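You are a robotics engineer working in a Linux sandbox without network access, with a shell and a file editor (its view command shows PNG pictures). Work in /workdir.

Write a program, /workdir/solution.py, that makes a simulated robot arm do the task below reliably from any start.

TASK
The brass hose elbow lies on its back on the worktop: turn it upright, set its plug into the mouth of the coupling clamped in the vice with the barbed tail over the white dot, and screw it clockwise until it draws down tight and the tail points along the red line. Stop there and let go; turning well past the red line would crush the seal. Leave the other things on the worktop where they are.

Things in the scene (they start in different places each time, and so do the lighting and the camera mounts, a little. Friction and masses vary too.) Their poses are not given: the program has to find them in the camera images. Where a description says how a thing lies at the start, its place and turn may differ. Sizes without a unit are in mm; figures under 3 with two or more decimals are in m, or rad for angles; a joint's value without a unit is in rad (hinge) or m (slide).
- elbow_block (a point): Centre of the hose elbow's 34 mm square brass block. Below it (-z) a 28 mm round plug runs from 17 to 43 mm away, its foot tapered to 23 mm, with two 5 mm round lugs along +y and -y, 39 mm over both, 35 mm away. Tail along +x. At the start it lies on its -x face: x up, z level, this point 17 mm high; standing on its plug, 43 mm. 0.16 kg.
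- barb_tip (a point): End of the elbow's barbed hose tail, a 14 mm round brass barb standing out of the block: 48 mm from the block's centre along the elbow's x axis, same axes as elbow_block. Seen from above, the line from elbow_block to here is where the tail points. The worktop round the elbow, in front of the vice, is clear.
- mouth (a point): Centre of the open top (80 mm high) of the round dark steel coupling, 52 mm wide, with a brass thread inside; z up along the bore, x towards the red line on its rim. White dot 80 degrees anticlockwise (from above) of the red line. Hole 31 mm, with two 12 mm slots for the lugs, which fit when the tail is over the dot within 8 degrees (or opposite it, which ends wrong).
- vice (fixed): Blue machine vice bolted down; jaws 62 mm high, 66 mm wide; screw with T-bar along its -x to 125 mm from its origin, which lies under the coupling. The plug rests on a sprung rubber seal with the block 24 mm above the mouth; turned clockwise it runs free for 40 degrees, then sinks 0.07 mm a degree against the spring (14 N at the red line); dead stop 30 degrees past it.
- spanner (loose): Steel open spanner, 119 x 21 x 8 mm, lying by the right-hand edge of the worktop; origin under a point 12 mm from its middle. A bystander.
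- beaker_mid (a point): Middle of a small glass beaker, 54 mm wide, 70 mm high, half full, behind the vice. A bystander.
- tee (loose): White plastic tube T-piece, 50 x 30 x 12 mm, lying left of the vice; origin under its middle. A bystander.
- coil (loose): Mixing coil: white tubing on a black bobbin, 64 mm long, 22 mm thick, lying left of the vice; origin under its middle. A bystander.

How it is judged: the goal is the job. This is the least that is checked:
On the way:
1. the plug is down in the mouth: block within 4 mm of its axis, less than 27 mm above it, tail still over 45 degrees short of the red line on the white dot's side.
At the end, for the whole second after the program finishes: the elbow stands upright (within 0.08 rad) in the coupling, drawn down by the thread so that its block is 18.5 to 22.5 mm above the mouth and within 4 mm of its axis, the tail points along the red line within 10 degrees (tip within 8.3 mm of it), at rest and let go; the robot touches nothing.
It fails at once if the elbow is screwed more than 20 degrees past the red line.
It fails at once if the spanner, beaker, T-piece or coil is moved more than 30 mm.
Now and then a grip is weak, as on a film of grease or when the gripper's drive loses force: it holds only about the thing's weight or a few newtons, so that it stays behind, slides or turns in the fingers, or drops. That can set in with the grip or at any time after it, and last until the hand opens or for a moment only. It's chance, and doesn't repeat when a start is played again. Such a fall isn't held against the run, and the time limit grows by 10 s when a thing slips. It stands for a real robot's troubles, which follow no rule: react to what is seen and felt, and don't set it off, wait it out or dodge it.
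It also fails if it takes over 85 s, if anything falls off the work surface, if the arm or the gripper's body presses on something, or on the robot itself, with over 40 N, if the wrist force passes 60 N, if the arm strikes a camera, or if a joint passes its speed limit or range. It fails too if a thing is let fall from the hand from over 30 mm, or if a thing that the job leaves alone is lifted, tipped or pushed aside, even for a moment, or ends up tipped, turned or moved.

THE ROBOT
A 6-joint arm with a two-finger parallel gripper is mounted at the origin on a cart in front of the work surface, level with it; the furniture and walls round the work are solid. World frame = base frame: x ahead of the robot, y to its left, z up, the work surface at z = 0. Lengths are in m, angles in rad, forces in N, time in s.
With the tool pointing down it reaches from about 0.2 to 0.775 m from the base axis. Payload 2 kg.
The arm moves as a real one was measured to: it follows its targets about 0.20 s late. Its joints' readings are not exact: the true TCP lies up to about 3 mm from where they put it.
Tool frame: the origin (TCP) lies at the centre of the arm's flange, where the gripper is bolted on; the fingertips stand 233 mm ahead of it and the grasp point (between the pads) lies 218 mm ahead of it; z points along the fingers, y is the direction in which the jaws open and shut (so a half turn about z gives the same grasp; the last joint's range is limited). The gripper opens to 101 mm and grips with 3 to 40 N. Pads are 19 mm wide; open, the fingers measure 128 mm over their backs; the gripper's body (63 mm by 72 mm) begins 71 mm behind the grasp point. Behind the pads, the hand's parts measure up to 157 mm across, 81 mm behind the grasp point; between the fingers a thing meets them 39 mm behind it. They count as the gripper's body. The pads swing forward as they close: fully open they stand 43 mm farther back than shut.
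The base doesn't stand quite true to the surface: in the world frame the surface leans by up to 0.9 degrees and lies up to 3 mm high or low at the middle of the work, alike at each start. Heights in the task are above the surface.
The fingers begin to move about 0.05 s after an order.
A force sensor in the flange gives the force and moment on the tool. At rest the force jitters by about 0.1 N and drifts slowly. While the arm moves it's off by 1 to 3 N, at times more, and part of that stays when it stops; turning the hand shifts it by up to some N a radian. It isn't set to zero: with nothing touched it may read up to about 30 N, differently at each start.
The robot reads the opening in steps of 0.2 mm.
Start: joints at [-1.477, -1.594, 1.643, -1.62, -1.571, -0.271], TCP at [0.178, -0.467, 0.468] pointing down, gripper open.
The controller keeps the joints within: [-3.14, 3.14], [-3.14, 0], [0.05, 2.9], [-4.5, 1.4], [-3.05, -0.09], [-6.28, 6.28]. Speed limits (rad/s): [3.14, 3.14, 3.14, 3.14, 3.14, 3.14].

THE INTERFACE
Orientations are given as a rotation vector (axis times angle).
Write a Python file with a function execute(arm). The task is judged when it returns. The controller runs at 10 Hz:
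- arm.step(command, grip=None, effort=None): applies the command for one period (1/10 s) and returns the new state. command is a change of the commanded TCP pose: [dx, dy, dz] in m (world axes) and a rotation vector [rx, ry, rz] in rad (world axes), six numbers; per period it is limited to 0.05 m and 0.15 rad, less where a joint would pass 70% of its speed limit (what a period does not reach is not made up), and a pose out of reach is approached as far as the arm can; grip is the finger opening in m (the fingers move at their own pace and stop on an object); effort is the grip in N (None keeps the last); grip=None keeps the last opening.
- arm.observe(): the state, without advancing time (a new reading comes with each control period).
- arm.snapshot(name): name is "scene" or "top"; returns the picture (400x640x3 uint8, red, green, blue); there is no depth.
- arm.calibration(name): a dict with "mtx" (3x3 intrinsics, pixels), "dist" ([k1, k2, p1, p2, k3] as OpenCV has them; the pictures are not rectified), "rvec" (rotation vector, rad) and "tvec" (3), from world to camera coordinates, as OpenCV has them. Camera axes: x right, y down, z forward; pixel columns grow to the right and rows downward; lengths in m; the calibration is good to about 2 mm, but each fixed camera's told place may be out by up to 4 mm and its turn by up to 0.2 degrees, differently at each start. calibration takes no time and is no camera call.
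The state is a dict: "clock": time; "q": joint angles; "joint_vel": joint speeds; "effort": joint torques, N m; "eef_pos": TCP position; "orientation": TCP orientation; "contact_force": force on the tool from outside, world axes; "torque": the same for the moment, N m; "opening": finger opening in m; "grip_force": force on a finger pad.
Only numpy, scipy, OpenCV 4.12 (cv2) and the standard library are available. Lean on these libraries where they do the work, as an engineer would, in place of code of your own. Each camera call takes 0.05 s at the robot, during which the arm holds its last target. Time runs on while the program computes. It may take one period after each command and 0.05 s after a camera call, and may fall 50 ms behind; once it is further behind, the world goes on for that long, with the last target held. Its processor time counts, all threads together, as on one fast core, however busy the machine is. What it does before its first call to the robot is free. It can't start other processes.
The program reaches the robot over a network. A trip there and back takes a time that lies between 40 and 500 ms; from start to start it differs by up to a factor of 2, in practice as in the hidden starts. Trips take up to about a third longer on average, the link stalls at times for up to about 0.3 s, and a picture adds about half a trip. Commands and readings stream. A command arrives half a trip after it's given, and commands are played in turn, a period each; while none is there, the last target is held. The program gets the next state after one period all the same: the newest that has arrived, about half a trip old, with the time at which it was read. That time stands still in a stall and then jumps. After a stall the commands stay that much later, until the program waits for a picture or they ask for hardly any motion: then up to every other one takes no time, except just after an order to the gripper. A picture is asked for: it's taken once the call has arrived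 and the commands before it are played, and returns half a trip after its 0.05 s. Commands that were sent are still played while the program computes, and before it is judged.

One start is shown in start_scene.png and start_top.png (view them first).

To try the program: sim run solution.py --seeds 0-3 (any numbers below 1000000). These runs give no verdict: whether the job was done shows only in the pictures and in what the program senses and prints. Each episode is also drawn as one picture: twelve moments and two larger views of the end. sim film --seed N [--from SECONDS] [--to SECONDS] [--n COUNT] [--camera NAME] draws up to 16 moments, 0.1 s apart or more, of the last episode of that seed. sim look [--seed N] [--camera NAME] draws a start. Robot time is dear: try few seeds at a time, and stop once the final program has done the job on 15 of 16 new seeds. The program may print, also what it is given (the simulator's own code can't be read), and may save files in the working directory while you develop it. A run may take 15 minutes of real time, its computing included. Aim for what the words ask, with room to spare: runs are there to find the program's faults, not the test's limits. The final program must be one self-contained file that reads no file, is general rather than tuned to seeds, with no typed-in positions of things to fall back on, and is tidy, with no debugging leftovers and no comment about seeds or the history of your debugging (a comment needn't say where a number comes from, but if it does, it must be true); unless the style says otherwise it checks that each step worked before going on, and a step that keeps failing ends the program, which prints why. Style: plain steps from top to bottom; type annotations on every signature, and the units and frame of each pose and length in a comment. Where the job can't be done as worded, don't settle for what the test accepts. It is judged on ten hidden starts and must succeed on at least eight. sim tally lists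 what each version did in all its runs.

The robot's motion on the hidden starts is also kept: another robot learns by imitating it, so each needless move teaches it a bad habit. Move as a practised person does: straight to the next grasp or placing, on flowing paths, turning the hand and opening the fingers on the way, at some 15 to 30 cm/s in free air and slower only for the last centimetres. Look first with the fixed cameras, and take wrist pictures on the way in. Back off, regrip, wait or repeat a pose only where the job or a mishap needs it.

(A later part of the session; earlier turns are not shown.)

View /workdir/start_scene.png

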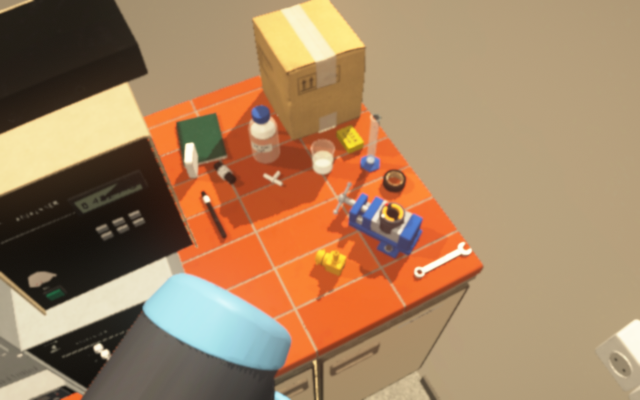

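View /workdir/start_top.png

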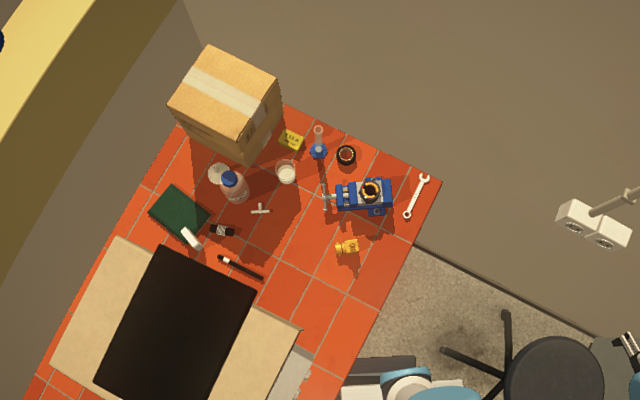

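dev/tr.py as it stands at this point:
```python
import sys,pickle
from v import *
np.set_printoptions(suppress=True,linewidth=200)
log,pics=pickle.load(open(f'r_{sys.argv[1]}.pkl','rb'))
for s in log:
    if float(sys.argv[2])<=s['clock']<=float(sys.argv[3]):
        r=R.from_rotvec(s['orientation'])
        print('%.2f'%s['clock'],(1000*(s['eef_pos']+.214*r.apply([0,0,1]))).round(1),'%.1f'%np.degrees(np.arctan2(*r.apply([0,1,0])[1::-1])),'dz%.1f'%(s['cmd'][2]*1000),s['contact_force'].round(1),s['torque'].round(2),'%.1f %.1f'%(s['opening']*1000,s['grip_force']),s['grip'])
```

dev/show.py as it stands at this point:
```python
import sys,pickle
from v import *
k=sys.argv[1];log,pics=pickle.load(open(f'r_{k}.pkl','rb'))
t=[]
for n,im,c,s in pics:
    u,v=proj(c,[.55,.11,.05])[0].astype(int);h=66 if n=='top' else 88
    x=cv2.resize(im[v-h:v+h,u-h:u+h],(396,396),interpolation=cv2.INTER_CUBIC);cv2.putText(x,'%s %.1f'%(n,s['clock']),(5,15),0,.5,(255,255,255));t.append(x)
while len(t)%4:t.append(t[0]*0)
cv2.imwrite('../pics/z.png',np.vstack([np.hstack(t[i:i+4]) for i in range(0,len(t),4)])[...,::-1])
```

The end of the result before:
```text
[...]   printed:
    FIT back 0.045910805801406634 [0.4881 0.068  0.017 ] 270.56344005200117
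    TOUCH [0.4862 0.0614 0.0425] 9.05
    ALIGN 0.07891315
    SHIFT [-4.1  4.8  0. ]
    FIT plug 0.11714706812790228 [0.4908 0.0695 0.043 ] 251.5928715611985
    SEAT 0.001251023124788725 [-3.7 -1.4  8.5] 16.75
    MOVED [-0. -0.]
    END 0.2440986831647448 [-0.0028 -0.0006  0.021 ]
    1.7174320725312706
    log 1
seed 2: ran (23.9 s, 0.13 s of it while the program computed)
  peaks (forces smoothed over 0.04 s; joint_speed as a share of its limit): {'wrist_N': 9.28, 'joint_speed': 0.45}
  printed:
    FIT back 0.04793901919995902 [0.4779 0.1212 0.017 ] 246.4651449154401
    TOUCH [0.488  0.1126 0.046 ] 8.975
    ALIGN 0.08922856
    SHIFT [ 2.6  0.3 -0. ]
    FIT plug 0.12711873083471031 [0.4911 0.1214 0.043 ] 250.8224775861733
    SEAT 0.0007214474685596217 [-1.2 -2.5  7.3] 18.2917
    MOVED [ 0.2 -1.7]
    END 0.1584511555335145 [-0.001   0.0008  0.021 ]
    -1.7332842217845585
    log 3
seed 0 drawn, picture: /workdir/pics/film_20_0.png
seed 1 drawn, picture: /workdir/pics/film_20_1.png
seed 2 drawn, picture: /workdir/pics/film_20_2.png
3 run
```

```bash
cd /workdir/dev; python3 tr.py 1 8.6 21; python3 show.py 1
```

View /workdir/pics/z.png

View /workdir/pics/film_20_1.png

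```text
8.65 [485.9  61.4  45.4] -18.0 dz-0.8 [-1.7 -7.  -3.8] [-1.57  0.52 -0.05] 33.6 18.5 None
8.75 [485.9  61.4  44.6] -18.0 dz-0.8 [-1.3 -7.1 -3.7] [-1.57  0.53 -0.05] 33.6 18.5 None
8.85 [485.9  61.4  43.8] -18.0 dz-0.8 [-1.5 -7.1 -3.6] [-1.57  0.52 -0.05] 33.6 18.5 None
8.95 [485.9  61.4  43. ] -18.0 dz-0.8 [-1.8 -7.  -4. ] [-1.57  0.52 -0.04] 33.6 18.5 None
9.05 [486.2  61.4  42.5] -18.0 dz-0.8 [-4.3 -8.3  8.4] [1.18 0.29 0.59] 33.6 19.5 None
9.15 [486.6  61.5  42.3] -18.1 dz0.0 [-7.6 -9.4 22.2] [4.12 0.08 1.28] 33.6 20.6 0.062
9.25 [486.   61.4  40.8] -18.0 dz0.0 [-1.  -6.8 -2.3] [-1.26  0.44 -0.04] 42.8 0.0 0.062
9.35 [485.9  61.4  40.4] -18.0 dz0.0 [-1.6 -7.  -2.4] [-1.25  0.43 -0.04] 55.5 0.0 0.062
9.45 [486.   61.4  40.2] -18.0 dz0.0 [-1.5 -6.8 -2.4] [-1.25  0.43 -0.04] 61.9 0.0 0.062
9.75 [486.   61.4  40.2] -18.0 dz2.3 [-1.3 -6.8 -2.3] [-1.25  0.42 -0.05] 61.9 0.0 0.062
9.85 [485.9  61.4  40.2] -18.0 dz6.8 [-1.7 -6.9 -2.4] [-1.26  0.43 -0.05] 61.9 0.0 0.062
9.95 [485.9  61.5  40.3] -18.0 dz10.7 [-1.8 -7.2 -3.4] [-1.28  0.43 -0.05] 61.9 0.0 0.062
10.05 [486.   61.8  40.7] -18.0 dz13.8 [-0.2 -6.9 -2.2] [-1.26  0.43 -0.06] 61.9 0.0 0.062
10.15 [485.9  62.5  41.4] -17.9 dz15.5 [-0.7 -7.4 -1.8] [-1.2   0.41 -0.06] 61.9 0.0 0.062
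10.25 [485.8  63.5  42.1] -17.8 dz14.1 [-0.9 -7.  -2.8] [-1.14  0.38 -0.04] 61.9 0.0 0.062
10.35 [485.7  64.7  42.8] -17.7 dz10.6 [-0.4 -7.5 -2.6] [-1.    0.33 -0.06] 61.9 0.0 0.062
10.45 [485.9  65.9  43.4] -17.7 dz6.4 [-0.5 -5.7 -1.4] [-0.84  0.27 -0.05] 61.9 0.0 0.062
10.55 [486.5  66.8  44.2] -17.8 dz2.9 [-0.8 -6.5 -4.6] [-0.66  0.21 -0.04] 61.9 0.0 0.062
10.65 [487.4  67.6  45.1] -18.0 dz0.9 [-0.3 -5.  -4.4] [-0.47  0.15 -0.04] 61.9 0.0 0.062
10.75 [488.4  68.3  46.1] -18.2 dz0.1 [-0.3 -4.2 -4.8] [-0.31  0.1  -0.04] 61.9 0.0 0.062
10.85 [489.3  68.9  46.9] -18.3 dz-0.0 [-0.9 -2.7 -3.7] [-0.19  0.06 -0.04] 61.9 0.0 0.062
10.95 [490.1  69.3  47.4] -18.3 dz0.0 [-0.1 -3.3 -4.3] [-0.12  0.05 -0.03] 61.9 0.0 0.0
11.05 [490.5  69.6  47.7] -18.4 dz0.0 [-0.4 -3.5 -4.8] [-0.08  0.02 -0.04] 52.7 0.0 0.0
11.15 [490.7  69.6  47.9] -18.4 dz0.0 [-0.  -4.  -5.9] [-0.09  0.04 -0.04] 40.0 0.0 0.0
11.25 [490.8  69.6  48. ] -18.4 dz0.0 [-0.2 -3.8 -4.3] [ 0.07 -0.02 -0.03] 33.6 18.8 0.0
11.35 [490.9  69.6  48.1] -18.4 dz0.0 [ 0.  -3.9 -4.7] [ 0.1  -0.05 -0.04] 33.6 18.8 0.0
11.45 [490.9  69.6  48.1] -18.4 dz2.8 [-0.1 -4.  -4.5] [ 0.1  -0.03 -0.04] 33.6 18.8 None
11.55 [490.7  69.5  48.4] -18.4 dz8.4 [-0.2 -4.5 -6.5] [-0.08  0.05 -0.04] 33.6 18.6 None
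11.65 [490.6  69.6  50.8] -18.4 dz14.0 [-0.4 -5.  -7.1] [-0.09  0.05 -0.04] 33.6 18.6 None
11.75 [490.9  69.8  57.2] -18.7 dz19.3 [-0.1 -4.2 -7.2] [-0.09  0.06 -0.03] 33.6 18.6 None
11.85 [491.8  70.5  68.5] -19.5 dz22.6 [-1.4 -4.7 -5.3] [-0.1   0.06 -0.04] 33.6 18.6 None
11.95 [494.4  72.6  84.7] -21.9 dz16.1 [ 0.8 -4.9 -5.8] [-0.13  0.09 -0.04] 33.6 18.6 None
12.05 [499.1  76.7 103.6] -26.3 dz10.7 [ 1.7 -4.7 -6.3] [-0.11  0.07 -0.05] 33.6 18.6 None
12.15 [505.1  82.2 120.6] -32.3 dz7.4 [ 0.9 -4.2 -6.8] [-0.08  0.06 -0.06] 33.6 18.6 None
12.25 [511.6  88.5 133.7] -39.0 dz5.1 [ 0.5 -3.8 -5.6] [-0.07  0.06 -0.08] 33.6 18.6 None
12.35 [518.4  95.1 143.3] -46.1 dz3.2 [ 2.2 -5.3 -7. ] [-0.06  0.07 -0.09] 33.6 18.6 None
12.45 [525.3 101.8 150.1] -53.2 dz1.6 [ 2.  -4.6 -5.4] [-0.05  0.07 -0.08] 33.6 18.6 None
12.55 [532.3 108.5 154.6] -60.4 dz0.0 [ 3.1 -5.2 -4.1] [-0.04  0.06 -0.1 ] 33.6 18.6 None
12.65 [539.3 115.2 157.2] -67.6 dz-1.7 [ 2.3 -5.5 -4.5] [-0.03  0.05 -0.09] 33.6 18.5 None
12.75 [546.4 121.9 158.1] -74.9 dz-3.5 [ 0.7 -7.5 -4.4] [-0.02  0.06 -0.1 ] 33.6 18.5 None
12.85 [553.4 128.6 157.3] -82.0 dz-4.8 [ 3.1 -5.6 -5.8] [-0.    0.04 -0.1 ] 33.6 18.5 None
12.95 [559.9 134.7 154.8] -88.5 dz-6.1 [ 3.6 -6.2 -4.2] [ 0.01  0.03 -0.1 ] 33.6 18.5 None
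13.05 [565.3 139.9 150.8] -94.0 dz-7.3 [ 2.2 -6.  -5. ] [ 0.03  0.02 -0.08] 33.6 18.5 None
13.15 [569.4 143.8 145.4] -98.2 dz-2.8 [ 2.7 -6.2 -4.4] [ 0.03 -0.   -0.09] 33.6 18.5 None
13.25 [571.9 146.3 139.6] -100.9 dz0.0 [ 4.7 -5.6 -5.4] [ 0.03  0.01 -0.08] 33.6 18.5 None
13.35 [573.1 147.5 135.6] -102.1 dz0.0 [ 3.9 -7.4 -6. ] [ 0.01  0.02 -0.08] 33.6 18.5 None
13.45 [573.6 148.  133.9] -102.6 dz0.0 [ 3.2 -7.9 -5.2] [ 0.01  0.02 -0.08] 33.6 18.5 None
13.55 [573.8 148.1 133.2] -102.8 dz-1.2 [ 3.5 -7.  -5.2] [ 0.01  0.03 -0.07] 33.6 18.5 None
13.65 [573.9 148.2 132.8] -102.9 dz-1.2 [ 3.7 -7.2 -5.6] [ 0.01  0.03 -0.08] 33.6 18.5 None
13.75 [573.9 148.2 132. ] -102.9 dz-0.6 [ 3.6 -7.1 -5.5] [ 0.01  0.04 -0.07] 33.6 18.5 None
13.85 [573.9 148.2 131.1] -102.9 dz-0.8 [ 3.6 -6.7 -6.5] [ 0.01  0.04 -0.07] 33.6 18.5 None
13.95 [573.9 148.2 130.3] -102.9 dz-1.0 [ 2.9 -6.8 -6.3] [ 0.01  0.05 -0.08] 33.6 18.5 None
14.05 [573.9 148.2 129.5] -102.9 dz-0.8 [ 3.4 -7.1 -5.7] [ 0.    0.04 -0.08] 33.6 18.5 None
14.15 [573.9 148.2 128.6] -102.9 dz-0.8 [ 3.6 -7.  -5.7] [ 0.01  0.04 -0.08] 33.6 18.5 None
14.25 [573.9 148.2 127.8] -102.9 dz-0.9 [ 3.4 -7.1 -5.1] [ 0.01  0.03 -0.07] 33.6 18.5 None
14.35 [573.9 148.2 127. ] -102.9 dz-0.8 [ 3.  -7.3 -5.6] [-0.    0.04 -0.08] 33.6 18.5 None
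14.45 [573.9 148.2 126.1] -102.9 dz-0.8 [ 2.2 -6.8 -6.1] [ 0.01  0.05 -0.08] 33.6 18.5 None
14.55 [573.9 148.2 125.3] -102.9 dz-0.8 [ 2.9 -7.2 -6. ] [-0.11 -0.03 -0.08] 33.6 18.6 None
14.65 [573.9 148.2 124.5] -102.9 dz-0.8 [ 3.4 -7.8 -5.6] [-0.2  -0.08 -0.08] 33.6 18.6 None
14.75 [574.  148.1 123.7] -102.9 dz-0.8 [ 3.8 -7.9 -5.8] [-0.23 -0.11 -0.07] 33.6 18.6 None
14.85 [574.  148.1 122.8] -102.9 dz-0.8 [ 3.5 -7.5 -5.1] [-0.25 -0.12 -0.07] 33.6 18.6 None
14.95 [574.  148.1 122. ] -102.9 dz-0.8 [ 3.1 -7.9 -5.6] [-0.29 -0.13 -0.07] 33.6 18.6 None
15.05 [574.  148.1 121.2] -102.9 dz-0.8 [ 2.7 -8.3 -5.2] [-0.45  0.01 -0.08] 33.6 18.6 None
15.15 [573.9 148.  120.4] -102.9 dz-0.8 [ 2.5 -9.6 -5.3] [-0.56  0.07 -0.09] 33.6 18.6 None
15.25 [573.9 148.  119.5] -102.9 dz-0.8 [ 2.9 -8.9 -5.9] [-0.55  0.08 -0.08] 33.6 18.6 None
15.35 [573.9 148.  118.7] -102.9 dz-0.8 [ 3.3 -9.2 -5.4] [-0.55  0.06 -0.07] 33.6 18.6 None
15.45 [573.9 148.  117.9] -102.9 dz-0.8 [ 3.1 -9.4 -5.3] [-0.56  0.04 -0.08] 33.6 18.6 None
15.55 [573.9 148.  117.1] -102.9 dz-0.8 [ 3.  -9.2 -5.6] [-0.56  0.04 -0.08] 33.6 18.6 None
15.65 [573.9 148.  116.2] -102.9 dz-0.8 [ 2.8 -9.3 -5.9] [-0.56  0.03 -0.09] 33.6 18.6 None
15.75 [573.9 148.  115.4] -102.9 dz-0.8 [ 2.5 -8.7 -6. ] [-0.56  0.02 -0.08] 33.6 18.6 None
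15.85 [574.  148.  114.6] -102.9 dz-0.8 [ 2.6 -8.9 -5.5] [-0.56  0.02 -0.08] 33.6 18.6 None
15.95 [574.  148.  113.8] -102.9 dz-0.8 [ 2.5 -9.1 -5.6] [-0.56  0.01 -0.08] 33.6 18.6 None
16.05 [574. 148. 113.] -102.9 dz-0.8 [ 2.2 -9.2 -5.5] [-0.57  0.   -0.09] 33.6 18.6 None
16.15 [574.  148.  112.1] -102.9 dz-0.8 [ 2.7 -9.3 -5.3] [-0.56 -0.   -0.09] 33.6 18.6 None
16.25 [574.  148.  111.3] -102.9 dz-0.8 [ 2.5 -9.1 -5.4] [-0.57 -0.02 -0.09] 33.6 18.6 None
16.35 [574.  148.  110.5] -102.9 dz-0.8 [ 2.6 -9.3 -5.3] [-0.57 -0.02 -0.09] 33.6 18.6 None
16.45 [574.  148.  109.7] -102.9 dz-0.8 [ 3.  -9.2 -5.2] [-0.55 -0.03 -0.09] 33.6 18.6 None
16.55 [574.  148.  108.9] -102.9 dz-0.8 [ 1.7 -9.  -2.8] [-0.59  0.27 -0.08] 33.6 18.9 None
16.65 [574.  148.  108.3] -102.9 dz-0.3 [ 0.9 -9.1  0.4] [-0.65  0.65 -0.07] 33.6 19.2 None
16.75 [574.1 148.  107.7] -102.9 dz-0.1 [-0.6 -9.3  3.3] [-0.69  1.   -0.08] 33.6 19.5 None
16.85 [574.1 148.  107.4] -102.9 dz0.1 [-0.9 -9.5  4.3] [-0.72  1.21 -0.08] 33.6 19.7 None
16.95 [574.1 148.  107.3] -103.0 dz0.2 [-1.3 -9.7  5.2] [-0.71  1.26 -0.07] 33.6 19.8 None
17.05 [574.1 147.9 107.3] -103.4 dz0.2 [-0.3 -9.5  4.7] [-0.68  1.08 -0.03] 33.6 19.7 None
17.15 [574.  147.9 107.4] -104.3 dz0.2 [ 1.3 -8.5  3.7] [-0.62  0.68 -0.02] 33.6 19.7 None
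17.25 [574.  147.9 107.6] -106.0 dz0.2 [ 1.9 -8.9  2.4] [-0.56  0.35 -0.03] 33.6 19.6 None
17.35 [573.9 147.8 107.7] -108.3 dz0.1 [ 3.  -9.7  0.4] [-0.54  0.19 -0.02] 33.6 19.5 None
17.45 [573.9 147.8 107.8] -111.4 dz0.0 [ 2.8 -9.2  2.1] [-0.57  0.11 -0.02] 33.6 19.5 None
17.55 [573.9 147.8 107.9] -115.0 dz0.1 [ 3.2 -9.1  0. ] [-0.58  0.04 -0.03] 33.6 19.4 None
17.65 [573.8 147.7 108. ] -119.3 dz0.0 [  2.2 -11.1   0.4] [-0.67  0.08 -0.02] 33.6 19.4 None
17.75 [573.8 147.7 108. ] -124.0 dz0.0 [  2.4 -10.2   1.2] [-0.84  0.11 -0.  ] 33.6 19.4 None
17.85 [573.8 147.6 108.1] -129.1 dz0.1 [  4.  -11.    0.7] [-0.82  0.03  0.  ] 33.6 19.3 None
17.95 [573.8 147.6 108.1] -134.5 dz-0.4 [  2.5 -11.5  -0.5] [-0.81  0.    0.01] 33.6 19.3 None
18.05 [573.8 147.6 108.1] -140.1 dz-0.4 [  3.  -11.4   0.4] [-0.81  0.07  0.02] 33.6 19.3 None
18.15 [573.8 147.5 107.9] -145.7 dz-0.3 [  2.3 -12.3   1.5] [-0.86  0.19  0.04] 33.6 19.3 None
18.25 [573.8 147.5 107.7] -151.3 dz-0.3 [  2.4 -12.    3.3] [-0.65  0.13  0.05] 33.6 19.5 None
18.35 [573.9 147.4 107.5] -156.7 dz-0.2 [  1.7 -11.3   4. ] [-0.49  0.15  0.05] 33.6 19.7 None
18.45 [573.9 147.4 107.3] -161.8 dz-0.1 [ -0.1 -11.6   4.6] [-0.45  0.21  0.06] 33.6 19.8 None
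18.55 [573.9 147.3 107.1] -166.5 dz-0.0 [  0.2 -11.7   5.7] [-0.3   0.2   0.09] 33.6 19.8 None
18.65 [573.9 147.2 107. ] -170.8 dz0.0 [  0.6 -11.3   4.9] [-0.17  0.24  0.11] 33.6 19.9 None
18.75 [573.8 147.2 106.9] -174.5 dz0.1 [  0.5 -11.6   5.5] [-0.03  0.13  0.12] 33.6 19.8 None
18.85 [573.7 147.  106.8] -177.5 dz0.1 [  1.7 -10.8   3.5] [-0.06 -0.2   0.15] 33.6 19.6 None
18.95 [573.6 146.9 106.8] -179.8 dz0.1 [  1.8 -12.    1.5] [-0.12 -0.37  0.17] 33.6 19.5 None
19.05 [573.5 146.8 106.8] 178.6 dz0.0 [  1.6 -11.6   0.1] [-0.1  -0.53  0.17] 33.6 19.3 None
19.15 [573.4 146.7 106.8] 177.7 dz0.0 [  1.6 -12.2  -0.7] [-0.07 -0.63  0.16] 33.6 19.2 None
19.25 [573.4 146.7 106.9] 177.3 dz0.0 [  2.2 -12.    0. ] [-0.07 -0.68  0.16] 33.6 19.2 None
19.35 [573.4 146.6 106.9] 177.2 dz0.0 [  2.2 -11.5  -0.8] [-0.08 -0.71  0.17] 33.6 19.2 0.05
19.45 [572.9 146.7 106.4] 177.1 dz0.0 [  0.6 -12.1  -4.3] [ 0.02 -0.01  0.08] 42.8 0.0 0.05
19.55 [572.9 146.7 106.3] 177.1 dz0.0 [  0.7 -11.6  -4.6] [ 0.01 -0.04  0.07] 49.9 0.0 0.05
19.65 [572.9 146.7 106.3] 177.1 dz2.6 [  0.8 -11.7  -4.6] [ 0.02 -0.04  0.08] 49.9 0.0 None
19.75 [572.8 146.7 106.7] 177.1 dz7.8 [  0.4 -12.2  -4.9] [ 0.02 -0.03  0.07] 49.9 0.0 None
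19.85 [572.8 146.7 109. ] 177.1 dz13.0 [  0.5 -11.9  -5.7] [ 0.03 -0.03  0.07] 49.9 0.0 None
19.95 [572.8 146.6 115. ] 177.1 dz17.8 [  0.5 -11.   -5.5] [ 0.03 -0.03  0.07] 49.9 0.0 None
20.05 [572.6 145.8 125.6] 177.1 dz16.8 [ -0.7 -10.8  -6. ] [ 0.06 -0.04  0.06] 49.9 0.0 None
20.15 [571.5 141.7 140.1] 177.1 dz7.8 [-0.2 -9.8 -4.4] [ 0.14 -0.07  0.07] 49.9 0.0 None
20.25 [568.2 130.5 154.8] 177.1 dz2.8 [ 1.5 -8.8 -4.7] [ 0.17 -0.08  0.07] 49.9 0.0 None
20.35 [562.5 112.6 165.4] 177.1 dz1.0 [  1.  -10.4  -4.5] [ 0.07 -0.06  0.06] 49.9 0.0 None
20.45 [556.1  92.7 171.4] 177.1 dz0.3 [  2.  -10.4  -6.4] [ 0.   -0.02  0.07] 49.9 0.0 None
20.55 [550.2  74.7 174.3] 177.1 dz0.1 [  0.5 -11.5  -4.1] [-0.04 -0.01  0.08] 49.9 0.0 None
20.65 [545.4  60.6 175.6] 177.0 dz0.0 [  0.2 -11.5  -4.7] [-0.06 -0.01  0.08] 49.9 0.0 None
20.75 [542.   50.9 176.1] 177.0 dz0.0 [ -0.2 -11.3  -5. ] [-0.06  0.    0.06] 49.9 0.0 None
```

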